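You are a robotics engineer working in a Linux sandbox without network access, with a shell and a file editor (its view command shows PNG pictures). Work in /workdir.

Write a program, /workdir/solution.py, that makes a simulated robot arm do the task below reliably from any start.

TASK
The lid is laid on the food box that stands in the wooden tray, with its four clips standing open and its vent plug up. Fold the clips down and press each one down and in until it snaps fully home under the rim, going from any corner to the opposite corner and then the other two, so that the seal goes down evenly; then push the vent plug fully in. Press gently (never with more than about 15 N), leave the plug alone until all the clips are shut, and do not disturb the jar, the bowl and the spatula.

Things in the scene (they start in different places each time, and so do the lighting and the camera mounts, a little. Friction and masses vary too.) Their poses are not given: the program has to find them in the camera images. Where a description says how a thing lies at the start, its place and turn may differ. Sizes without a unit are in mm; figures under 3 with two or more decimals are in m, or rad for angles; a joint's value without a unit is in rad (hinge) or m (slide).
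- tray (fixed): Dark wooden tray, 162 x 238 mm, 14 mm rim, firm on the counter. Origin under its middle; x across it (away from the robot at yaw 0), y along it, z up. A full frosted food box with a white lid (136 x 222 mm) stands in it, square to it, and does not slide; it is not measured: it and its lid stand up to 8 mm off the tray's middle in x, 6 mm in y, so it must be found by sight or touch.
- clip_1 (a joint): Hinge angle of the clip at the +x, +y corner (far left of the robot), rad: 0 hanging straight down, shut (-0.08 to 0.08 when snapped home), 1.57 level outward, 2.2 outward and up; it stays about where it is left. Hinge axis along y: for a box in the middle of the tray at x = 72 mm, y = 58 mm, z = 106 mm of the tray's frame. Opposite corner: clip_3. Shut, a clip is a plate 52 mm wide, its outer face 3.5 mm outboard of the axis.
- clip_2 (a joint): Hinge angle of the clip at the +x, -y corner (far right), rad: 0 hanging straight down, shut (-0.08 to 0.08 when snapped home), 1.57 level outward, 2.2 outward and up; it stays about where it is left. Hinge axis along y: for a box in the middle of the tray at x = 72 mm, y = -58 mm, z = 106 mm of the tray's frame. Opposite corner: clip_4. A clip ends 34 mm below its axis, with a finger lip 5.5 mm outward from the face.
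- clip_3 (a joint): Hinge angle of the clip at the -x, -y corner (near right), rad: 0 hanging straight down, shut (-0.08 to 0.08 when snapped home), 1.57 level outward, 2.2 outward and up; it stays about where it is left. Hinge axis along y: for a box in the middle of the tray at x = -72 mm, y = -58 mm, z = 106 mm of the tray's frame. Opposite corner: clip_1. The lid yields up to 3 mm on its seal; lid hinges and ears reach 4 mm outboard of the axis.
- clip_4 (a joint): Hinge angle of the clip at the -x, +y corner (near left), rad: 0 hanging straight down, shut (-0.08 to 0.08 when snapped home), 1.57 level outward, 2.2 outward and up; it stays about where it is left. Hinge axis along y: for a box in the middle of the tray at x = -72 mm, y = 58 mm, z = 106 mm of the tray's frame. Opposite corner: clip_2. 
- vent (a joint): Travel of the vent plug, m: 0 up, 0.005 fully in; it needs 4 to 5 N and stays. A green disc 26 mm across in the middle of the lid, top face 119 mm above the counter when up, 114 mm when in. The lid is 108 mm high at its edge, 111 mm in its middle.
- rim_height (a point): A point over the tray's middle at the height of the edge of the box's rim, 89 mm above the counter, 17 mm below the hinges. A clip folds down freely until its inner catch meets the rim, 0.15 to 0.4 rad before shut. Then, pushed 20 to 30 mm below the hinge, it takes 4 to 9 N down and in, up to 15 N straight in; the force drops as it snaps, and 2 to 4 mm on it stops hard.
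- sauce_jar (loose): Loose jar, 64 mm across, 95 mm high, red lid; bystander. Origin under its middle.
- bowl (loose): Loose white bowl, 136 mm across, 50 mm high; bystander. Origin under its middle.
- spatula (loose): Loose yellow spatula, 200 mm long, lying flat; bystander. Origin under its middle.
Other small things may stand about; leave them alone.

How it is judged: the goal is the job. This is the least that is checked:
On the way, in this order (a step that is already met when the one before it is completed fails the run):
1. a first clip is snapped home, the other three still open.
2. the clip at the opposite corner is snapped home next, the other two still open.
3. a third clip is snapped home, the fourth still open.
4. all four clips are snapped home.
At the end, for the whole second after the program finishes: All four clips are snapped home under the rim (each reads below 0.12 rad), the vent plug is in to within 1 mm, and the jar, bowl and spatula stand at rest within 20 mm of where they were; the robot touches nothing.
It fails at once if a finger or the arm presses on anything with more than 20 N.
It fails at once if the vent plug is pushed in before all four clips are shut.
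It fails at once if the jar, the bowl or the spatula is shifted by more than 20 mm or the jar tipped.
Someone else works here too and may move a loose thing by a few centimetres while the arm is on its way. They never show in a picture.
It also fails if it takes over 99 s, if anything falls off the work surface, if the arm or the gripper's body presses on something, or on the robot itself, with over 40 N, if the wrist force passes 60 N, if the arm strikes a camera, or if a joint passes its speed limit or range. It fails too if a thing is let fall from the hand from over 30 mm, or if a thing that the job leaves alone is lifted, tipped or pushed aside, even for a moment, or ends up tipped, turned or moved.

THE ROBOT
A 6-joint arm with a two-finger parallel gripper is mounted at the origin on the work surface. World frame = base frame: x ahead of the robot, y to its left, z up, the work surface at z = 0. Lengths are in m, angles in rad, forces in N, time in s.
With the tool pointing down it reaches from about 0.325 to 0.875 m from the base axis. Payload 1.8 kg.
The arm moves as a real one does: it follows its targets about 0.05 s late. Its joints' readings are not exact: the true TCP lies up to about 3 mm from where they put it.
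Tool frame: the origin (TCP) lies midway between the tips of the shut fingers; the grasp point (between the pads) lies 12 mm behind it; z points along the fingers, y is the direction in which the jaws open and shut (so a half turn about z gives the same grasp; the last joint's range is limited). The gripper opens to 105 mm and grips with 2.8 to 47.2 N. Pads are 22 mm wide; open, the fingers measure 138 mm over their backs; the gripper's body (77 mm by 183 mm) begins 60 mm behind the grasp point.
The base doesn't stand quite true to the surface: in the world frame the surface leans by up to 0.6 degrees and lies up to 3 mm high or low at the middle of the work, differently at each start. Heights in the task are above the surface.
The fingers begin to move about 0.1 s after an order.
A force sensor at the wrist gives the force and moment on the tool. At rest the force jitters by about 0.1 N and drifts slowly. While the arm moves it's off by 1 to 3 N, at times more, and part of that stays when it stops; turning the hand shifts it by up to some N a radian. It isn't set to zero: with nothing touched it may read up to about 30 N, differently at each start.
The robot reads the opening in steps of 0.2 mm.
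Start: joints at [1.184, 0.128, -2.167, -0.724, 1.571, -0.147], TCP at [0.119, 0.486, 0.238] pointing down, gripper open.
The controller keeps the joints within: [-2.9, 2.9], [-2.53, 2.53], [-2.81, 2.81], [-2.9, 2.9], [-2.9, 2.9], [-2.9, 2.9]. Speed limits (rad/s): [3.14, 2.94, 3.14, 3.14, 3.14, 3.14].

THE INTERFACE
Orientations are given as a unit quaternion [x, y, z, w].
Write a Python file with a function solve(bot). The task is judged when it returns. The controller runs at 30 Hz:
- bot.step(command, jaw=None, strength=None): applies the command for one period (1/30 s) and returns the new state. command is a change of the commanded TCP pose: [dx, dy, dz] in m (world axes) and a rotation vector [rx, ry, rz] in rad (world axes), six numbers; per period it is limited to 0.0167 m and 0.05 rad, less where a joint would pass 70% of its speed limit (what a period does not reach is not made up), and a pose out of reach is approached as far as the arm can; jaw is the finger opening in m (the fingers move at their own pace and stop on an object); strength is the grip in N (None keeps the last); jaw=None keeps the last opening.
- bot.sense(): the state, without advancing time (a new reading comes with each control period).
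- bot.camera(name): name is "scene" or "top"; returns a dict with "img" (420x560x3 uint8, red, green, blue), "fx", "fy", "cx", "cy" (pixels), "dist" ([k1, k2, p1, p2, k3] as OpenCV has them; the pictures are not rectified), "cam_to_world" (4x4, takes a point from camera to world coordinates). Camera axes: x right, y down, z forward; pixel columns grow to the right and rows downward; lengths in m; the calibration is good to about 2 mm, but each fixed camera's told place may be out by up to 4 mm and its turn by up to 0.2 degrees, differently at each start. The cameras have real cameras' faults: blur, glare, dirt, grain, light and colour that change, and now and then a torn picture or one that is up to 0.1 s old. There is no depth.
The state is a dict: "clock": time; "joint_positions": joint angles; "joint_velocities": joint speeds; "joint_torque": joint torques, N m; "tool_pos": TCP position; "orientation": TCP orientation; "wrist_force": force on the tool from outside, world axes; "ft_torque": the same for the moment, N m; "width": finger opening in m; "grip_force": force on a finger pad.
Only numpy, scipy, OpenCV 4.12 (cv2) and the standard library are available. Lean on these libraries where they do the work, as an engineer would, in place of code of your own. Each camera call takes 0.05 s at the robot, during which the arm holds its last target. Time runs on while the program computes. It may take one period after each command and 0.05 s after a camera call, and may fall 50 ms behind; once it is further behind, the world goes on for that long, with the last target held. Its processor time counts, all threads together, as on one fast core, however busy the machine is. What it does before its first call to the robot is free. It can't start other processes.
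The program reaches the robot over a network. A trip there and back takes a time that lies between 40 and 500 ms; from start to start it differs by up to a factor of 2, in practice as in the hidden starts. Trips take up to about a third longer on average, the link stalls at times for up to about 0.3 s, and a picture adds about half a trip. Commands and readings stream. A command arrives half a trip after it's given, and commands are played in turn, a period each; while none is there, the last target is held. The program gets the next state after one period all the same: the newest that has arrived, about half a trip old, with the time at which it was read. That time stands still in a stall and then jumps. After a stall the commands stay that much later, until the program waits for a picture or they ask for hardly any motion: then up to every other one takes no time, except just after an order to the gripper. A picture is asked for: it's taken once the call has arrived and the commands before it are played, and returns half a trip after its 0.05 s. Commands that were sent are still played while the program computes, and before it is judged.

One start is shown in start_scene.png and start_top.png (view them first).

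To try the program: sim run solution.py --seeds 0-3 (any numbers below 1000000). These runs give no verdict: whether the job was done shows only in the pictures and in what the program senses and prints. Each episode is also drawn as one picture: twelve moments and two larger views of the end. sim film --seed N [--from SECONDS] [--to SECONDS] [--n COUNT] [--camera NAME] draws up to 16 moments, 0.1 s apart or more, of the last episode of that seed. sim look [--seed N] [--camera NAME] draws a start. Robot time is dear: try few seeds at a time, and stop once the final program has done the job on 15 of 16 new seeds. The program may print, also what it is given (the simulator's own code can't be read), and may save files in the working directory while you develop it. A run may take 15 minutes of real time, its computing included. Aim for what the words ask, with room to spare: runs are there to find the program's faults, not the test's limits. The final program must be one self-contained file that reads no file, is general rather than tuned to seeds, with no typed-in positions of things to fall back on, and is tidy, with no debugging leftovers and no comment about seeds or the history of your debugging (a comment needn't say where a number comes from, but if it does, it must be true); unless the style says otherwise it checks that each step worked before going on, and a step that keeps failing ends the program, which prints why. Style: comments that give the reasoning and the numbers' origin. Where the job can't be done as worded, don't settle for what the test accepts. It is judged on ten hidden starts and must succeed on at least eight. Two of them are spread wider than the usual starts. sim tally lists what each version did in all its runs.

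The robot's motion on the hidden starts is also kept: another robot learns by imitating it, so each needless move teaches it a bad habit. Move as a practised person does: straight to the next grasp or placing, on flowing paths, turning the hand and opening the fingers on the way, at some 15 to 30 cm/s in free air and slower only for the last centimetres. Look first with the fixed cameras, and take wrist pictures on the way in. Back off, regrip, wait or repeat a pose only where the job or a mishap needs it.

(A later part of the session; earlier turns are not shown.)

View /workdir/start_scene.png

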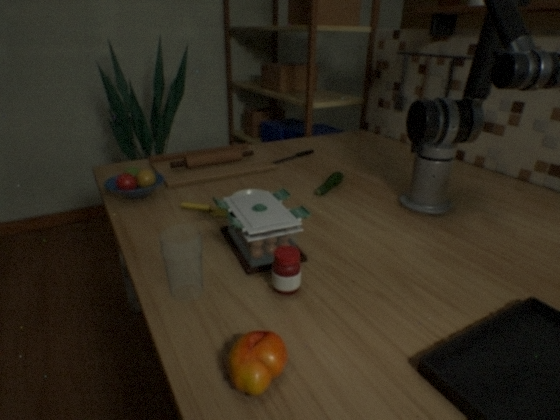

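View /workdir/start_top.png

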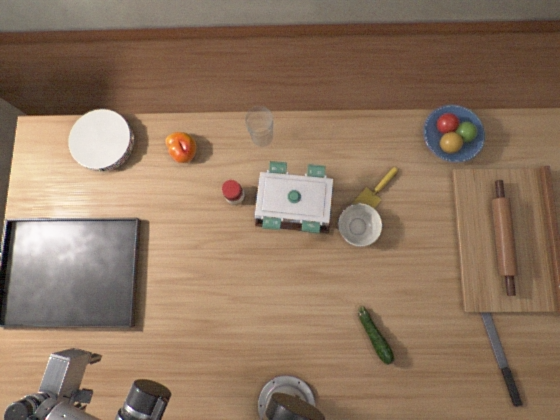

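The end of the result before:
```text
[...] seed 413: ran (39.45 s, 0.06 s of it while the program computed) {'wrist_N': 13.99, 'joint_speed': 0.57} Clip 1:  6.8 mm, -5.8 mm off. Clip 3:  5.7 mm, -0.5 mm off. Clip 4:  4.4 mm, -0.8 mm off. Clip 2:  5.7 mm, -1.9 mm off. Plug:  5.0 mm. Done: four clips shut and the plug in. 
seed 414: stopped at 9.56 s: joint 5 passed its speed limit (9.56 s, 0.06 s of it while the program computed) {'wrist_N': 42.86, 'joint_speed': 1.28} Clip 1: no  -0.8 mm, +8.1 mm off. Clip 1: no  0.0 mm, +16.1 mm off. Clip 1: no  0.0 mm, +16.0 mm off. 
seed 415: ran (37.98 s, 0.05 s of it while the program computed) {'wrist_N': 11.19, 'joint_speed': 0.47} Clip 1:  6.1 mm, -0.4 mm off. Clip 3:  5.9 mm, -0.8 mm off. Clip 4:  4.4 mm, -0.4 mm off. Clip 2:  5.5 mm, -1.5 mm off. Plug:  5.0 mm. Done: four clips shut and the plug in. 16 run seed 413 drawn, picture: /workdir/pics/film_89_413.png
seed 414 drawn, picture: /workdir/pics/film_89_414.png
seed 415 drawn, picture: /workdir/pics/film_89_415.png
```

```bash
cd /workdir; sim film --seed 414 --from 4.5 --to 9.5 --n 16; mv data/r_* old/; cat solution.py > dev.py; cat >> dev.py <<'E'

import pickle
_step=Arm.step;_fb=find_box;B=[]
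def step(s,pose):
    _step(s,pose);b=B[0];t=s.state
    if 4.6<t['clock']<8.5: print(round(t['clock'],2),((s.target[:3]-b.origin)@b.axes*1e3).round(1),((t['tool_pos']-b.origin)@b.axes*1e3).round(1),(t['wrist_force']@b.axes).round(1),t['joint_positions'].round(2))
Arm.step=step
def find_box(bot):
    b=_fb(bot);B.append(b);print(b.origin,np.degrees(b.yaw),b.lean(1));return b
E
sim run dev.py --seeds 414-414 | cut -c1-130
```

View /workdir/pics/film_89_414.png

```text
picture: /workdir/pics/part_0_414.png
seed 414: stopped at 9.56 s: joint 5 passed its speed limit (9.56 s, 0.06 s of it while the program computed)
  peaks (forces smoothed over 0.04 s; joint_speed as a share of its limit): {'wrist_N': 42.86, 'joint_speed': 1.28}
  printed:
    [ 5.71082283e-01 -7.29819608e-02  3.04165293e-04] 1.1356057671208097 0.20943951023931956
    4.62 [ 57.9  58.3 160.4] [ 10.9  66.1 179.1] [ 4.1 -1.1  5.8] [-0.14  0.42 -2.01 -0.87  1.57 -0.18]
    4.65 [ 62.   58.2 159.1] [ 18.4  64.5 176.8] [ 3.9 -1.   4.9] [-0.14  0.44 -1.99 -0.86  1.57 -0.17]
    4.68 [ 65.5  58.1 157.9] [ 25.8  63.2 174.5] [ 3.7 -1.   4.3] [-0.14  0.46 -1.96 -0.86  1.57 -0.17]
    4.72 [ 68.5  58.  156.9] [ 32.8  62.1 172.1] [ 3.2 -0.8  4.2] [-0.14  0.47 -1.94 -0.86  1.57 -0.17]
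    4.74 [ 70.9  58.  156. ] [ 37.8  61.3 170.3] [ 3.4 -0.6  4.7] [-0.14  0.49 -1.93 -0.85  1.57 -0.17]
    4.78 [ 73.   58.  155.1] [ 45.4  60.1 167.4] [ 3.6 -0.6  5.2] [-0.14  0.51 -1.9  -0.85  1.57 -0.16]
    4.82 [ 74.9  58.  153.8] [ 50.9  59.2 165.3] [ 4.4 -0.2  5.3] [-0.14  0.52 -1.89 -0.84  1.57 -0.16]
    4.85 [ 76.5  58.  152.5] [ 55.6  58.5 163.3] [ 4.7 -0.3  5. ] [-0.14  0.53 -1.87 -0.84  1.57 -0.16]
    4.88 [ 78.  58. 151.] [ 58.8  58.  162.1] [ 4.8 -0.3  5.2] [-0.14  0.54 -1.86 -0.84  1.57 -0.16]
    4.92 [ 79.5  58.  149.6] [ 63.4  57.2 160.3] [ 4.7 -0.4  5.5] [-0.14  0.55 -1.84 -0.83  1.57 -0.16]
    4.94 [ 80.9  58.  148.1] [ 65.7  56.9 159.5] [ 4.6 -0.5  5.6] [-0.14  0.56 -1.84 -0.83  1.57 -0.16]
    4.98 [ 82.2  58.  146.5] [ 69.   56.3 158.4] [ 4.6 -0.5  5.4] [-0.14  0.57 -1.83 -0.83  1.57 -0.16]
    5.02 [ 83.6  58.  145. ] [ 71.4  56.  157.8] [ 4.3 -0.5  5.2] [-0.14  0.57 -1.82 -0.83  1.57 -0.16]
    5.05 [ 84.9  58.  143.4] [ 73.6  55.6 157.2] [ 4.2 -0.4  5.8] [-0.14  0.58 -1.81 -0.83  1.57 -0.15]
    5.08 [ 86.2  58.  141.8] [ 75.7  55.3 156.3] [ 4.  -0.5  6.4] [-0.14  0.58 -1.81 -0.83  1.57 -0.15]
    5.12 [ 87.4  58.  140.3] [ 77.4  55.  155. ] [ 3.6 -0.6  5.6] [-0.14  0.59 -1.8  -0.83  1.57 -0.15]
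    5.15 [ 88.7  58.  138.7] [ 78.9  54.8 153.4] [ 3.7 -0.5  5.8] [-0.14  0.59 -1.8  -0.83  1.57 -0.15]
    5.18 [ 90.   58.  137.2] [ 80.1  54.8 151.4] [ 3.7 -1.1  5.7] [-0.14  0.6  -1.79 -0.83  1.57 -0.15]
    5.22 [ 91.2  58.  135.8] [ 81.3  55.1 149.2] [ 4.2 -0.7  5.9] [-0.14  0.61 -1.79 -0.83  1.57 -0.15]
    5.25 [ 92.4  58.  134.4] [ 82.3  55.5 146.9] [ 4.  -0.4  5.3] [-0.14  0.61 -1.78 -0.83  1.57 -0.15]
    5.28 [ 93.7  58.  133.1] [ 83.4  56.  144.5] [ 3.5 -0.5  5.4] [-0.14  0.62 -1.78 -0.83  1.57 -0.15]
    5.32 [ 95.   58.  131.8] [ 84.4  56.5 142.3] [ 3.5 -0.4  5.4] [-0.13  0.63 -1.77 -0.83  1.57 -0.15]
    5.35 [ 96.2  58.  130.6] [ 85.5  57.  140.1] [ 3.7 -0.6  4.7] [-0.13  0.63 -1.77 -0.83  1.57 -0.15]
    5.38 [ 97.3  58.  129.4] [ 86.9  57.3 138.5] [ 3.9 -0.5  5.4] [-0.13  0.64 -1.77 -0.83  1.57 -0.15]
    5.42 [ 98.3  58.  128.3] [ 88.5  57.6 137. ] [ 4.2 -0.5  5.6] [-0.13  0.64 -1.76 -0.83  1.57 -0.15]
    5.45 [ 99.3  58.  127.1] [ 90.   57.9 135.6] [ 3.9 -0.3  5.8] [-0.13  0.65 -1.76 -0.83  1.57 -0.15]
    5.48 [100.2  58.  126. ] [ 91.5  58.  134.3] [ 3.1 -1.   6. ] [-0.13  0.65 -1.75 -0.83  1.57 -0.15]
    5.51 [100.9  58.  124.8] [ 93.   58.1 133.7] [ 2.9 -0.4  5.8] [-0.13  0.66 -1.75 -0.83  1.57 -0.15]
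    5.55 [101.5  58.  123.5] [ 95.9  58.3 133.4] [ 3.7 -0.2  6.8] [-0.13  0.66 -1.74 -0.83  1.57 -0.15]
    5.58 [102.   58.  122.3] [ 97.6  58.4 132.6] [ 3.3 -0.4  6.4] [-0.13  0.67 -1.73 -0.82  1.57 -0.15]
    5.62 [102.3  58.  121. ] [ 98.7  58.4 131.4] [ 3.1 -0.5  6.4] [-0.13  0.67 -1.72 -0.81  1.57 -0.15]
    5.65 [102.7  58.  119.7] [ 99.8  58.4 130.3] [ 3.2 -0.6  6.3] [-0.13  0.68 -1.71 -0.8   1.57 -0.15]
    5.68 [103.   58.  118.4] [100.9  58.5 129.2] [ 3.3 -0.6  6.2] [-0.13  0.68 -1.7  -0.78  1.57 -0.15]
    5.72 [103.3  58.  117.2] [101.8  58.5 128.1] [ 3.3 -0.3  6.1] [-0.13  0.68 -1.69 -0.77  1.57 -0.15]
    5.75 [103.6  58.  115.9] [102.7  58.5 127. ] [ 3.6 -0.5  6.2] [-0.13  0.69 -1.68 -0.76  1.57 -0.15]
    5.78 [103.8  58.  114.7] [103.4  58.5 125.9] [ 3.7 -0.8  6.4] [-0.13  0.69 -1.67 -0.75  1.56 -0.14]
    5.82 [104.   58.  113.4] [104.   58.5 124.7] [ 4.3 -0.2  6.5] [-0.12  0.69 -1.67 -0.74  1.56 -0.14]
    5.85 [104.2  58.  112.2] [104.4  58.5 123.5] [4.4 0.1 6.7] [-0.12  0.7  -1.66 -0.73  1.56 -0.14]
    5.88 [104.4  58.  110.9] [104.9  58.5 122.3] [ 5.4 -0.2  6.7] [-0.12  0.7  -1.65 -0.72  1.56 -0.14]
    5.92 [104.6  58.  109.6] [105.3  58.5 121.1] [ 5.3 -0.7  6.8] [-0.12  0.7  -1.64 -0.7   1.56 -0.14]
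    5.95 [104.7  58.  108.3] [105.6  58.5 120. ] [ 4.9 -0.9  6.6] [-0.12  0.71 -1.63 -0.69  1.56 -0.14]
    5.98 [104.8  58.  107. ] [105.9  58.5 118.8] [ 4.8 -0.8  6.7] [-0.12  0.71 -1.63 -0.68  1.56 -0.14]
    6.02 [104.8  58.  105.6] [106.2  58.5 117.5] [ 4.8 -0.6  6.9] [-0.12  0.71 -1.62 -0.67  1.56 -0.14]
    6.05 [104.8  58.  104.3] [106.4  58.5 116.3] [ 4.5 -1.1  6.8] [-0.12  0.72 -1.61 -0.65  1.56 -0.14]
    6.08 [104.8  58.  102.9] [106.7  58.5 115. ] [ 4.9 -0.8  6.7] [-0.12  0.72 -1.6  -0.64  1.56 -0.14]
    6.12 [104.7  58.  101.5] [106.8  58.5 113.7] [ 4.5 -0.9  6.9] [-0.12  0.73 -1.59 -0.63  1.55 -0.14]
    6.14 [104.4  58.  100.1] [107.   58.5 112.8] [ 4.6 -0.5  6.4] [-0.12  0.73 -1.59 -0.62  1.55 -0.14]
    6.18 [104.1  58.   98.6] [107.1  58.5 111.1] [ 4.5 -1.2  6.4] [-0.12  0.73 -1.58 -0.61  1.55 -0.14]
    6.22 [103.7  58.   97.1] [107.2  58.5 109.8] [ 4.5 -0.8  6. ] [-0.12  0.74 -1.57 -0.6   1.55 -0.14]
    6.25 [103.3  58.   95.5] [107.3  58.5 108.4] [ 4.1 -1.1  6.2] [-0.12  0.74 -1.56 -0.59  1.55 -0.14]
    6.28 [102.8  58.   93.9] [107.2  58.5 106.9] [ 4.4 -1.   6. ] [-0.12  0.74 -1.56 -0.58  1.55 -0.14]
    6.32 [102.2  58.   92.4] [107.1  58.5 105.4] [ 4.2 -1.2  6.1] [-0.12  0.75 -1.55 -0.57  1.55 -0.14]
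    6.35 [101.4  58.   91. ] [106.8  58.5 103.9] [ 4.3 -1.5  6.2] [-0.12  0.75 -1.54 -0.55  1.55 -0.14]
    6.38 [100.5  58.   89.8] [106.6  58.5 102.4] [ 4.5 -1.1  6.5] [-0.12  0.76 -1.54 -0.54  1.55 -0.14]
    6.41 [99.8 58.  88.7] [106.4  58.5 101.3] [ 4.7 -0.9  6.3] [-0.12  0.76 -1.53 -0.54  1.55 -0.14]
    6.45 [99.4 58.  88.5] [106.   58.5  99.4] [ 4.8 -0.8  6.1] [-0.12  0.76 -1.53 -0.53  1.54 -0.14]
    6.48 [99.1 58.  88.2] [105.5  58.5  97.7] [ 5.  -0.7  6.1] [-0.12  0.77 -1.52 -0.52  1.54 -0.14]
    6.52 [98.8 58.  88. ] [104.9  58.5  95.9] [ 4.2 -0.2  5.9] [-0.12  0.77 -1.52 -0.52  1.54 -0.14]
    6.55 [98.5 58.  87.8] [104.5  58.5  94.5] [ 3.5 -0.3  6. ] [-0.12  0.77 -1.52 -0.52  1.54 -0.14]
    6.58 [98.2 58.  87.5] [104.1  58.5  93.6] [ 4.1 -0.4  6.5] [-0.12  0.77 -1.52 -0.52  1.54 -0.14]
    6.62 [97.8 58.  87.3] [103.5  58.6  92.6] [ 4.6 -0.8  5.8] [-0.12  0.77 -1.53 -0.52  1.54 -0.14]
    6.65 [97.5 58.  87. ] [102.7  58.7  91.6] [ 4.4 -0.6  6.4] [-0.12  0.77 -1.53 -0.53  1.54 -0.14]
    6.68 [97.2 58.  86.8] [101.8  58.8  90.7] [ 4.4 -0.8  6.4] [-0.12  0.77 -1.53 -0.53  1.54 -0.14]
    6.72 [97.  58.  86.7] [101.   58.9  89.9] [ 4.6 -1.1  6.2] [-0.12  0.77 -1.54 -0.53  1.54 -0.14]
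    6.75 [96.8 58.  86.5] [100.3  59.   89.2] [ 4.6 -1.2  6. ] [-0.12  0.77 -1.54 -0.53  1.54 -0.14]
    6.78 [96.6 58.  86.3] [99.8 59.  88.7] [ 4.6 -1.3  6.4] [-0.12  0.77 -1.54 -0.54  1.54 -0.14]
    6.82 [96.3 58.  86.1] [99.2 59.1 88.1] [ 4.5 -1.1  6. ] [-0.12  0.77 -1.54 -0.54  1.54 -0.14]
    6.85 [96.  58.  85.9] [98.7 59.1 87.6] [ 4.5 -1.3  6. ] [-0.12  0.77 -1.55 -0.54  1.54 -0.14]
    6.88 [95.7 58.  85.7] [98.3 59.2 87.2] [ 4.5 -1.2  6.1] [-0.12  0.77 -1.55 -0.54  1.54 -0.14]
    6.92 [95.4 58.  85.4] [97.7 59.3 86.6] [ 4.2 -1.4  6. ] [-0.12  0.77 -1.55 -0.54  1.54 -0.14]
    6.95 [95.1 58.  85.2] [97.3 59.3 86.2] [ 4.5 -1.1  6.1] [-0.12  0.77 -1.55 -0.54  1.54 -0.14]
    6.98 [94.8 58.  85. ] [96.9 59.4 85.9] [ 4.3 -1.3  6.1] [-0.12  0.77 -1.55 -0.54  1.54 -0.14]
    7.02 [94.5 58.  84.8] [96.6 59.4 85.5] [ 4.4 -1.2  6.3] [-0.12  0.77 -1.55 -0.55  1.54 -0.14]
    7.05 [94.3 58.  84.6] [96.3 59.4 85.2] [ 4.3 -1.2  6.3] [-0.12  0.77 -1.55 -0.55  1.54 -0.14]
    7.08 [94.3 58.  84.6] [96.  59.4 84.9] [ 4.4 -1.3  6.5] [-0.12  0.77 -1.56 -0.55  1.54 -0.14]
    7.12 [94.3 58.  84.6] [95.6 59.5 84.5] [ 4.2 -1.5  6.6] [-0.12  0.77 -1.56 -0.55  1.54 -0.14]
    7.15 [94.3 58.  84.6] [95.2 59.6 84.1] [ 4.2 -1.3  6.6] [-0.12  0.77 -1.56 -0.55  1.54 -0.14]
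    7.18 [94.3 58.  84.6] [94.9 59.6 83.8] [ 4.4 -1.3  6.4] [-0.12  0.77 -1.56 -0.55  1.54 -0.14]
    7.22 [94.2 58.  84.5] [94.5 59.7 83.4] [ 4.4 -1.3  6.3] [-0.12  0.77 -1.56 -0.55  1.54 -0.14]
    7.25 [94.1 58.  84.5] [94.1 59.7 83. ] [ 4.5 -1.1  6.2] [-0.12  0.77 -1.56 -0.55  1.54 -0.14]
    7.28 [94.  58.  84.4] [93.8 59.8 82.8] [ 4.3 -1.1  5.7] [-0.12  0.77 -1.56 -0.56  1.54 -0.14]
    7.32 [93.9 58.  84.3] [93.7 59.8 82.8] [ 4.6 -1.   5.5] [-0.12  0.77 -1.57 -0.56  1.54 -0.14]
    7.35 [93.7 58.  84.2] [93.7 59.8 83.1] [ 4.4 -0.8  5. ] [-0.12  0.77 -1.57 -0.56  1.54 -0.14]
    7.38 [93.5 58.  84. ] [93.7 59.8 83.4] [ 3.8 -0.6  5.2] [-0.12  0.77 -1.57 -0.56  1.54 -0.14]
    7.42 [93.3 58.  83.8] [93.6 59.8 83.6] [ 3.9 -0.5  5.1] [-0.12  0.77 -1.57 -0.56  1.54 -0.14]
    7.45 [93.  58.  83.7] [93.5 59.8 83.8] [ 3.6 -0.7  4.9] [-0.12  0.77 -1.57 -0.56  1.54 -0.14]
    7.48 [92.8 58.  83.5] [93.6 59.8 84.1] [ 3.8 -0.6  5.2] [-0.12  0.77 -1.57 -0.56  1.54 -0.14]
    7.52 [92.6 58.  83.4] [93.6 59.8 84.3] [ 3.8 -0.5  5.2] [-0.12  0.77 -1.57 -0.56  1.54 -0.14]
    7.55 [92.5 58.  83.3] [93.6 59.8 84.4] [ 3.7 -0.7  5.3] [-0.12  0.77 -1.57 -0.56  1.54 -0.14]
    7.58 [92.3 58.  83.2] [93.4 59.8 84.3] [ 3.7 -0.7  5.4] [-0.12  0.77 -1.57 -0.56  1.54 -0.14]
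    7.62 [92.2 58.  83. ] [93.2 59.8 84.3] [ 3.7 -1.6  5.9] [-0.12  0.77 -1.57 -0.56  1.54 -0.14]
    7.65 [92.  58.  82.9] [93.1 59.9 84.2] [4.2 0.3 5.2] [-0.12  0.77 -1.57 -0.56  1.54 -0.14]
    7.68 [91.9 58.  82.8] [92.9 59.9 84.2] [ 3.5 -1.8  6.1] [-0.12  0.77 -1.57 -0.56  1.54 -0.14]
    7.72 [91.7 58.  82.6] [92.8 59.9 84.1] [3.4 0.5 5.6] [-0.12  0.77 -1.57 -0.56  1.54 -0.14]
    7.75 [91.5 58.  82.5] [92.7 59.9 84. ] [ 3.8 -3.3  7. ] [-0.12  0.77 -1.57 -0.56  1.54 -0.14]
    7.78 [91.3 58.  82.4] [92.6 59.9 84. ] [3.  1.3 6. ] [-0.12  0.77 -1.57 -0.56  1.54 -0.14]
    7.82 [91.1 58.  82.2] [92.7 59.7 84.1] [ 3.3 -7.4 11. ] [-0.12  0.77 -1.57 -0.57  1.54 -0.14]
    7.85 [91.  58.  82.2] [93.2 59.6 84.5] [4.5 3.7 8.1] [-0.12  0.77 -1.57 -0.57  1.54 -0.14]
    7.88 [91.  58.  82.2] [93.6 59.3 85. ] [  5.4 -12.7  13.4] [-0.12  0.77 -1.57 -0.57  1.54 -0.14]
    7.92 [91.  57.9 82.2] [93.8 59.3 85.3] [2.8 6.1 9.2] [-0.12  0.77 -1.57 -0.57  1.54 -0.14]
    7.95 [91.  57.9 82.2] [93.9 59.5 85.4] [  9.  -21.   16.8] [-0.12  0.76 -1.58 -0.57  1.54 -0.14]
    7.98 [91.  57.8 82.3] [93.8 59.3 85.4] [0.7 6.2 8.8] [-0.12  0.76 -1.58 -0.57  1.54 -0.14]
    8.02 [91.1 57.7 82.4] [93.9 59.2 85.6] [ 16.7 -22.7  17.6] [-0.12  0.76 -1.58 -0.57  1.54 -0.14]
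    8.05 [91.1 57.7 82.4] [93.9 59.3 85.6] [ 1.7 13.   6.2] [-0.12  0.76 -1.58 -0.57  1.54 -0.14]
    8.08 [91.1 57.6 82.5] [94.1 58.9 85.8] [ 22.6 -19.9  13.4] [-0.12  0.76 -1.58 -0.57  1.54 -0.14]
    8.12 [91.1 57.6 82.5] [94.2 59.6 85.8] [ 7.1 38.9  4.2] [-0.12  0.76 -1.58 -0.57  1.54 -0.14]
    8.15 [91.2 57.7 82.4] [94.4 58.6 86. ] [ 25.9 -15.8  11. ] [-0.12  0.76 -1.58 -0.58  1.54 -0.14]
    Clip 1: no stop after giving -0.8 mm, +8.1 mm off.
    8.18 [91.8 57.7 83. ] [94.3 59.5 85.9] [ 5.1 16.5  1.2] [-0.12  0.76 -1.58 -0.58  1.54 -0.14]
    8.22 [92.7 57.7 83.9] [94.5 58.3 86.1] [ 24.1 -11.9  11.5] [-0.12  0.76 -1.58 -0.58  1.54 -0.14]
    8.25 [93.8 57.8 84.9] [94.5 59.1 86.1] [ 6.7 11.6 -0.7] [-0.12  0.76 -1.58 -0.58  1.54 -0.14]
    8.28 [95.2 57.8 86.2] [94.5 58.3 86.1] [24.7 -8.2  6.1] [-0.12  0.76 -1.58 -0.58  1.54 -0.14]
    8.32 [96.7 57.8 87.5] [94.4 58.7 86.1] [6.7 0.3 0.9] [-0.12  0.76 -1.58 -0.58  1.54 -0.14]
    8.35 [98.3 57.9 88.8] [94.3 58.9 85.9] [ 23.3 -14.5   2.6] [-0.12  0.76 -1.58 -0.57  1.54 -0.14]
    8.38 [99.8 57.9 89.9] [94.1 58.5 86. ] [ 7.5 -6.8 -0.5] [-0.12  0.76 -1.57 -0.57  1.54 -0.14]
    8.42 [101.1  57.9  90.8] [94.7 58.7 86.8] [16.4 -4.4  5.5] [-0.12  0.76 -1.57 -0.57  1.54 -0.14]
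    8.45 [102.   58.   91.4] [96.2 58.2 88.3] [  0.2 -13.9  10.8] [-0.12  0.76 -1.56 -0.56  1.54 -0.14]
    8.48 [102.6  58.   91.6] [97.9 58.4 90.1] [13.4 19.4  6. ] [-0.12  0.76 -1.56 -0.55  1.54 -0.14]
    Clip 1: no stop after giving 0.0 mm, +16.1 mm off.
    Clip 1: no stop after giving 0.0 mm, +16.0 mm off.
seed 414 drawn, picture: /workdir/pics/film_90_414.png
1 run
```

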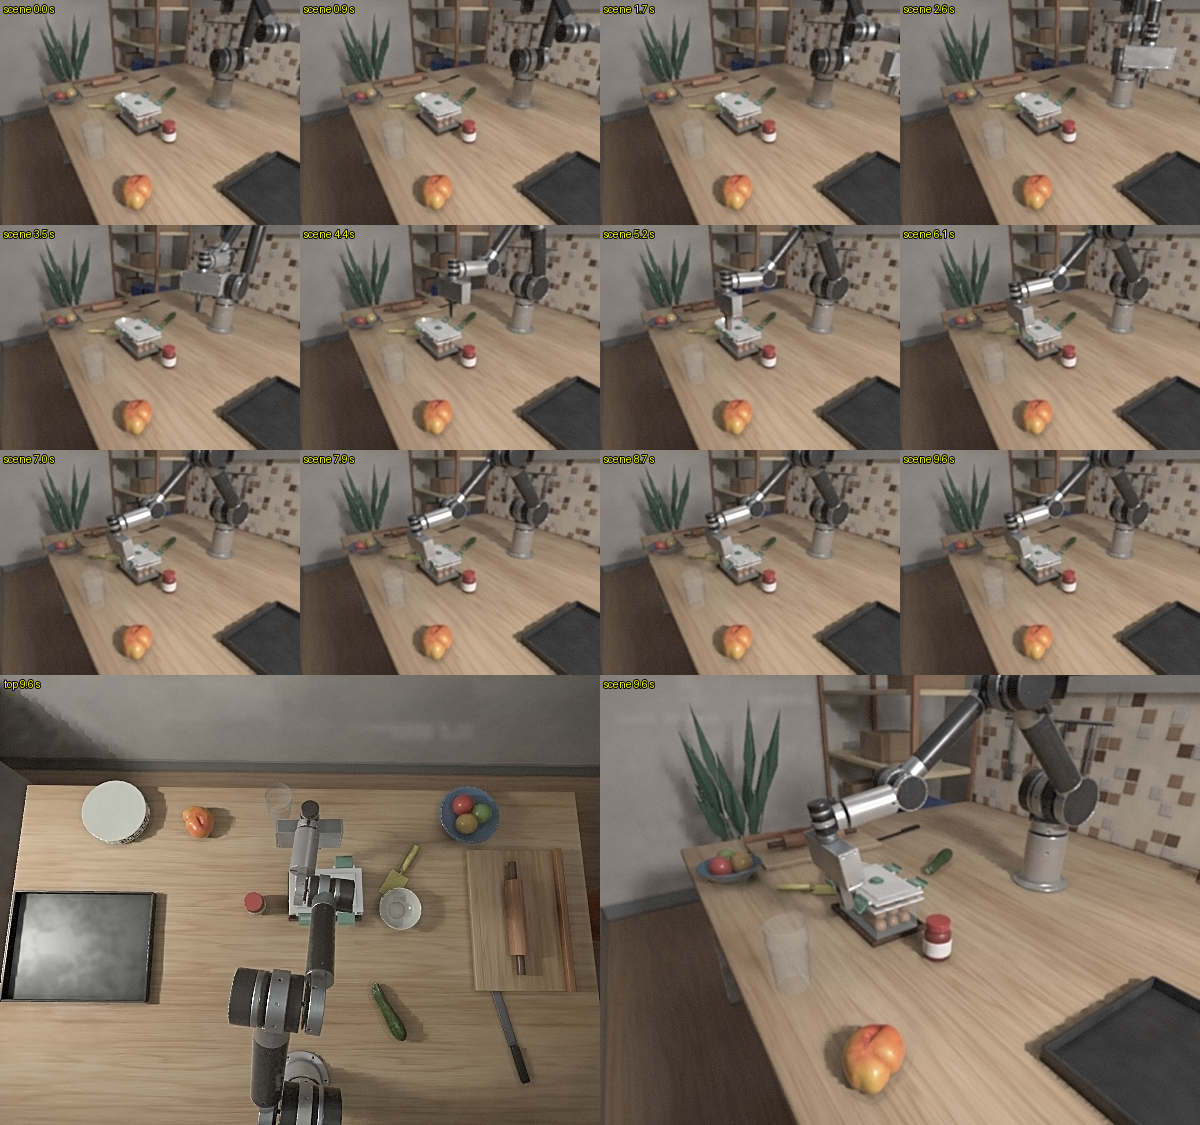

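```bash
cd /workdir; cp solution.py sol_1516.py; cat solution.py > dev.py; cat >> dev.py <<'E'

_step=Arm.step
def step(s,pose):
    _step(s,pose);t=s.state
    if 7.3<t['clock']<9.6: print(round(t['clock'],2),t['wrist_force'].round(1),t['ft_torque'].round(2),t['joint_velocities'].round(2),t['joint_torque'][3:].round(1),round(t['width']*1e3,1),round(t['grip_force'],1))
Arm.step=step
E
sim run dev.py --seeds 414-414 | cut -c1-150
python3 - <<'E'
import pickle,glob,numpy as np
for f in glob.glob('old/r_*'):
    L=pickle.load(open(f,'rb'))[2];V=np.array([l[2]['joint_velocities'] for l in L]);W=np.array([l[2]['width'] for l in L])[100:];G=np.array([l[2]['grip_force'] for l in L])[100:]
    d=np.abs(np.diff(V,2,axis=0));print(f,d.max(0).round(2),L[d[:,4].argmax()][0],W.min(),W.max(),G.min().round(1),G.max().round(1))
E
```

```text
seed 414: stopped at 9.56 s: joint 5 passed its speed limit (9.56 s, 0.06 s of it while the program computed)
  peaks (forces smoothed over 0.04 s; joint_speed as a share of its limit): {'wrist_N': 42.86, 'joint_speed': 1.28}
  printed:
    7.32 [ 4.7 -0.9  5.5] [ 0.11 -0.33 -0.12] [ 0.   -0.01 -0.01  0.   -0.   -0.  ] [-5.5 -0.8 -0.9] 0.4 0.6
    7.35 [ 4.4 -0.8  5. ] [ 0.15 -0.3  -0.12] [ 0.   -0.02 -0.    0.01  0.    0.  ] [-5.7 -0.8 -0.9] 0.4 0.3
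    7.38 [ 3.8 -0.5  5.2] [ 0.19 -0.2  -0.13] [-0.   -0.02 -0.01  0.   -0.   -0.04] [-5.9 -0.7 -0.6] 0.4 0.0
    7.42 [ 3.9 -0.5  5.1] [ 0.19 -0.18 -0.15] [-0.   -0.02 -0.01  0.   -0.   -0.  ] [-6.2 -0.9 -0.7] 0.4 0.0
    7.45 [ 3.6 -0.6  4.9] [ 0.18 -0.17 -0.15] [-0.   -0.02 -0.02 -0.02  0.   -0.  ] [-6.3 -0.8 -0.7] 0.4 0.0
    7.48 [ 3.8 -0.5  5.2] [ 0.19 -0.17 -0.15] [-0.   -0.01 -0.02 -0.04  0.   -0.  ] [-5.8 -0.8 -0.7] 0.4 0.0
    7.52 [ 3.8 -0.5  5.2] [ 0.19 -0.17 -0.15] [ 0.   -0.01 -0.02 -0.03 -0.   -0.  ] [-5.7 -0.9 -0.7] 0.4 0.0
    7.55 [ 3.7 -0.6  5.3] [ 0.18 -0.17 -0.15] [-0.   -0.01 -0.03 -0.03  0.   -0.  ] [-5.8 -0.8 -0.7] 0.4 0.0
    7.58 [ 3.8 -0.6  5.4] [ 0.19 -0.17 -0.14] [-0.   -0.01 -0.03 -0.03  0.   -0.  ] [-5.9 -0.7 -0.7] 0.4 0.0
    7.62 [ 3.7 -1.6  5.9] [ 0.11 -0.17 -0.12] [-0.   -0.01 -0.03 -0.02  0.03 -0.  ] [-5.7 -0.8 -0.7] 0.4 0.0
    7.65 [4.2 0.4 5.2] [ 0.24 -0.3  -0.15] [ 0.   -0.01 -0.03 -0.04 -0.05 -0.01] [-5.6 -0.9 -0.7] 0.4 0.4
    7.68 [ 3.6 -1.8  6.1] [ 0.05 -0.17 -0.11] [-0.   -0.01 -0.02 -0.    0.04  0.  ] [-5.6 -0.8 -0.7] 0.4 0.0
    7.72 [3.3 0.5 5.6] [ 0.29 -0.16 -0.16] [ 0.   -0.   -0.02 -0.02 -0.03 -0.  ] [-5.8 -0.9 -0.7] 0.4 0.0
    7.75 [ 3.9 -3.2  7. ] [-0.05 -0.21 -0.08] [-0.   -0.01 -0.01  0.01  0.04  0.01] [-5.6 -0.8 -0.7] 0.4 0.1
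    7.78 [2.9 1.4 6. ] [ 0.34 -0.27 -0.17] [ 0.   -0.01 -0.03 -0.08 -0.2  -0.05] [-5.6 -0.7 -0.7] 0.4 1.0
    7.82 [ 3.4 -7.3 11. ] [-0.55 -0.14  0.01] [-0.01 -0.01  0.02  0.07  0.17 -0.01] [-4.8 -0.4 -0.7] 0.4 0.3
    7.85 [4.4 3.8 8.1] [ 0.62 -0.17 -0.26] [ 0.01 -0.02 -0.05 -0.1  -0.13 -0.03] [-4.4 -0.3 -0.7] 0.4 0.0
    7.88 [  5.7 -12.5  13.4] [-1.04 -0.41  0.04] [-0.02 -0.02  0.04  0.15  0.41 -0.06] [-3.3  0.2 -0.7] 0.4 1.3
    7.92 [2.6 6.2 9.2] [ 0.9   0.02 -0.33] [ 0.01 -0.01 -0.08 -0.1  -0.14 -0.01] [-3.9  0.2 -0.7] 0.4 0.1
    7.95 [  9.4 -20.8  16.8] [-1.76 -1.04  0.15] [-0.03 -0.03  0.04  0.22  0.62 -0.14] [-3.1  0.1 -0.8] 0.4 2.9
    7.98 [0.6 6.2 8.8] [ 0.93  0.22 -0.33] [ 0.02 -0.01 -0.09 -0.1  -0.14  0.02] [-3.5  0.1 -0.7] 0.4 0.0
    8.02 [ 17.2 -22.4  17.6] [-1.89 -2.25  0.07] [-0.05 -0.01  0.1   0.26  0.22 -0.3 ] [-2.7 -0.  -0.7] 0.4 6.5
    8.05 [ 1.4 13.   6.2] [ 1.64  0.09 -0.49] [ 0.02 -0.   -0.07 -0.14 -0.13 -0.01] [-2.8 -0.1 -0.8] 0.4 0.0
    8.08 [ 23.  -19.4  13.4] [-2.25 -3.3   0.16] [-0.04 -0.    0.1   0.24  0.1  -0.29] [-2.1  0.1 -0.6] 0.4 8.5
    8.12 [ 6.4 39.1  4.2] [ 4.13 -0.46 -0.98] [ 0.06 -0.   -0.04 -0.09 -0.71 -0.01] [-2.1 -1.2 -0.7] 0.4 0.0
    8.15 [ 26.2 -15.3  11. ] [-1.97 -4.27  0.12] [-0.01 -0.    0.09  0.22  0.09 -0.24] [-1.4  0.1 -0.6] 0.4 11.0
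    Clip 1: no stop after giving -0.8 mm, +8.1 mm off.
    8.18 [ 4.8 16.6  1.2] [ 1.97 -0.26 -0.48] [-0.02 -0.02 -0.07 -0.08 -0.12  0.03] [-1.5 -0.3 -0.8] 0.4 0.0
    8.22 [ 24.3 -11.4  11.5] [-1.82 -3.84  0.17] [ 0.    0.    0.06  0.17  0.04 -0.12] [-1.3  0.1 -0.7] 0.4 10.8
    8.25 [ 6.5 11.7 -0.7] [ 1.51 -0.48 -0.38] [-0.02 -0.01 -0.06 -0.07 -0.04  0.02] [-1.3 -0.2 -0.6] 0.4 0.4
    8.28 [24.9 -7.7  6.1] [-1.19 -3.69  0.02] [ 0.02  0.02  0.03 -0.01 -0.4  -0.11] [-0.2  0.1 -0.6] 0.4 9.6
    8.32 [6.7 0.4 0.9] [ 0.34 -0.38 -0.08] [-0.03 -0.   -0.   -0.    0.14  0.11] [ 1.1  0.1 -0.6] 0.4 0.0
    8.35 [ 23.6 -14.    2.6] [-1.85 -3.26  0.3 ] [ 0.02  0.02  0.03 -0.07 -0.35  0.17] [ 2.1 -1.4 -0.5] 0.4 8.2
    8.38 [ 7.7 -6.7 -0.5] [-0.34 -0.52 -0.03] [ 0.01 -0.    0.07  0.15  0.24  0.01] [ 2.4  0.3 -0.4] 0.4 0.0
    8.42 [16.4 -4.1  5.5] [-1.04 -2.49  0.09] [ 0.01  0.01  0.13 -0.04 -0.39  0.13] [ 1.4 -1.2 -0.2] 0.4 7.7
    8.45 [  0.5 -13.8  10.8] [-1.03  0.25  0.22] [-0.   -0.    0.22  0.3   0.43  0.13] [ 2.3  0.6 -0.2] 0.4 0.0
    8.48 [13.  19.6  6. ] [ 1.24 -1.76 -0.3 ] [ 0.    0.01  0.21 -0.01 -0.79 -0.33] [ 1.2 -0.6 -0. ] 0.4 5.6
    8.51 [8.4 9.2 8.4] [ 1.07 -0.85 -0.29] [ 0.03  0.01  0.17  0.1  -0.33 -0.04] [1.6 0.2 0. ] 0.4 3.0
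    8.55 [13.5 17.   7.8] [ 1.09 -1.76 -0.32] [ 0.01  0.01  0.14 -0.03 -1.04 -0.31] [1.2 0.1 0.2] 0.4 5.6
    8.58 [  8.4 -18.1  15.3] [-1.46 -0.9   0.21] [-0.04 -0.01  0.16  0.34  0.46 -0.02] [ 0.6 -0.1  0.2] 0.4 3.9
    8.62 [-7.4 40.1 -2.9] [ 4.27  0.61 -0.86] [ 0.11  0.02 -0.08 -0.36 -0.29 -0.01] [-0.1  0.4  0.3] 3.7 0.0
    8.65 [  7.5 -84.3  23.6] [-7.73 -0.27  1.97] [-0.16 -0.02  0.1   0.41  0.7   0.3 ] [0.2 2.  0.3] 4.3 0.5
    8.68 [11.6 15.9  4. ] [ 1.73 -0.84 -0.47] [-0.02 -0.03 -0.03 -0.    0.   -0.  ] [-2.6 -0.1  0.3] 2.9 0.2
    Clip 1: no stop after giving 0.0 mm, +16.1 mm off.
    8.72 [-27.9  -6.3  40.7] [-0.46  2.83  0.12] [ 0.1   0.04  0.04  0.26 -0.27  0.18] [-5.1 -1.2  0.2] 4.8 0.0
    8.75 [ 2.6  2.8 -0.4] [ 0.71 -0.19 -0.31] [-0.05 -0.03 -0.05 -0.14  0.14  0.  ] [-5.7  1.3  0.2] 2.5 0.0
    8.78 [-3.2  7.8 18.2] [ 0.89  0.54 -0.34] [ 0.02  0.01 -0.05 -0.06 -0.34 -0.05] [-5.7 -1.2  0.1] 1.2 0.0
    8.82 [-20.7 -22.9  39.8] [ 1.81 10.25 -0.23] [-0.01 -0.09 -0.01  0.72  1.82 -1.07] [-3.4  1.8  0.1] 3.1 32.8
    8.85 [ 24.5  24.6 -10.7] [-2.44 -5.23  0.74] [-0.01  0.02 -0.04 -0.41 -2.9  -0.44] [-2.9 -0.2  0.2] 3.5 24.4
    8.88 [ -0.  -16.    7.3] [-1.28  0.29  0.21] [0.02 0.03 0.05 0.24 1.07 0.03] [-1.4  0.1  0.3] 3.5 3.5
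    8.92 [13.5 31.3 -5.1] [ 3.78 -1.11 -0.94] [ 0.07 -0.   -0.03 -0.17 -1.16 -0.07] [-0.6  1.4  0.4] 5.0 0.0
    8.95 [  2.5 -30.8  15.1] [-2.83  0.12  0.6 ] [-0.1  -0.01  0.05  0.21  0.55  0.14] [0.2 0.4 0.4] 2.7 0.0
    8.98 [ 0.  40.3 -4.8] [ 4.47  0.12 -0.89] [ 0.12  0.03 -0.06 -0.34 -0.28  0.15] [-1.2  0.   0.3] 2.9 0.0
    9.02 [  8.8 -84.1  24.7] [-7.7  -0.17  1.96] [-0.11 -0.03  0.12  0.42  0.69  0.27] [-0.7  2.2  0.5] 4.1 0.0
    9.05 [ 7.8  9.3 -2.2] [ 1.37 -0.44 -0.41] [-0.03  0.03  0.   -0.1   0.37 -0.03] [-2.6  0.5  0.3] 2.1 1.7
    Clip 1: no stop after giving 0.0 mm, +16.0 mm off.
    9.08 [-18.9  -0.9  26.3] [ 0.16  1.93 -0.16] [ 0.11  0.04  0.01  0.09 -0.36 -0.08] [-4.5 -1.   0.4] 4.1 0.0
    9.12 [ 5.5 -4.   2.4] [ 0.59  0.68 -0.21] [-0.09 -0.01 -0.05 -0.23  0.96  0.1 ] [-4.3  3.8  0.4] 5.8 4.8
    9.15 [11.9 19.1  7.9] [ 0.78 -1.63 -0.2 ] [-0.    0.05 -0.02 -0.2  -0.65 -0.27] [-6.2 -0.8  0.4] 3.5 5.9
    9.18 [ -3.6 -27.6  20.7] [-0.91  3.53  0.08] [ 0.02 -0.01  0.04  0.46  1.56 -0.67] [-3.4  1.7  0.3] 4.3 12.6
    9.22 [20.1 17.6  4. ] [ 0.13 -3.17 -0.09] [-0.    0.03 -0.04 -0.3  -1.51 -0.5 ] [-3.1  0.1  0.3] 2.5 10.7
    9.25 [  7.9 -14.6   7.8] [-1.3  -0.72  0.18] [-0.01  0.05  0.07  0.3   1.03 -0.02] [-1.2 -0.1  0.4] 1.4 8.0
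    9.28 [13.3 18.4 -8.4] [ 2.22 -1.2  -0.51] [ 0.05  0.07  0.08 -0.12 -0.79  0.03] [0.4 0.1 0.6] 0.8 1.0
    9.32 [  5.9 -13.6  10.1] [-1.17 -0.58  0.1 ] [-0.06  0.06  0.22  0.24  0.12 -0.03] [ 0.3 -0.5  0.8] 1.0 1.7
    9.35 [ 7.7 15.6  7.9] [ 1.79 -0.7  -0.44] [ 0.03  0.1   0.24  0.02 -0.02  0.01] [-0.  -0.3  0.7] 0.6 1.4
    9.38 [-3.3 -9.5 13.1] [-0.27  1.07 -0.04] [-0.03  0.05  0.24  0.23  0.73  0.01] [1.  0.5 0.7] 0.4 4.6
    9.41 [21.6  9.6  4.8] [ 1.12 -1.68 -0.37] [-0.02  0.07  0.18  0.29 -0.5  -0.01] [-1.6 -1.4  0.6] 3.5 0.0
    9.45 [ 7.7  7.3 12.2] [ 0.23 -1.56 -0.1 ] [ 0.03  0.01  0.03 -0.18 -0.62 -0.03] [ 0.2 -0.4  0.7] 1.4 6.5
    9.47 [ 4.6 32.8 10.2] [ 3.72 -0.17 -1.04] [ 0.02 -0.01 -0.09 -0.14 -1.12 -0.19] [-0.1  1.2  0.6] 6.2 0.0
seed 414 drawn, picture: /workdir/pics/film_91_414.png
1 run
old/r_561_26.pkl [0.05 0.08 0.13 0.15 0.14 0.14] b2 0.000414 0.000414 0.0 5.4
old/r_549_-65.pkl [0.04 0.09 0.09 0.26 0.1  0.1 ] b1 0.000414 0.000414 0.0 5.2
old/r_590_81.pkl [0.54 0.15 0.17 0.32 0.1  0.11] b1 0.000414 0.000414 0.0 4.5
old/r_605_-57.pkl [0.03 0.08 0.09 0.22 0.13 0.1 ] b2 0.000414 0.000414 0.0 6.1
old/r_504_18.pkl [0.11 0.25 0.43 0.16 0.05 0.18] b2 0.000414 0.000414 0.0 5.9
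old/r_589_82.pkl [0.52 0.14 0.15 0.26 0.09 0.13] b1 0.000414 0.000414 0.0 7.4
old/r_567_28.pkl [0.03 0.09 0.07 0.15 0.13 0.11] b2 0.000414 0.000414 0.0 5.4
old/r_616_-1.pkl [0.04 0.13 0.24 0.34 0.07 0.16] b3 0.000414 0.000414 0.0 6.1
old/r_610_-4.pkl [0.04 0.13 0.28 0.32 0.07 0.11] b3 0.000414 0.000414 0.0 6.0
old/r_546_-66.pkl [0.04 0.08 0.09 0.28 0.1  0.1 ] b1 0.000414 0.000414 0.0 4.7
old/r_597_-59.pkl [0.05 0.47 0.29 0.6  0.05 0.11] b0 0.000414 0.000414 0.0 5.5
old/r_582_37.pkl [0.08 0.78 0.2  1.08 0.11 0.11] b2 0.000414 0.000414 0.0 5.4
old/r_567_116.pkl [0.06 0.1  0.09 0.23 0.11 0.12] b0 0.000414 0.000414 0.0 5.9
old/r_569_115.pkl [0.07 0.1  0.08 0.2  0.1  0.14] b2 0.000414 0.000414 0.0 6.1
old/r_609_0.pkl [0.03 0.07 0.1  0.22 0.07 0.11] b0 0.000414 0.000414 0.0 4.7
old/r_612_6.pkl [0.04 0.09 0.1  0.21 0.07 0.09] b3 0.000414 0.000414 0.0 4.7
```

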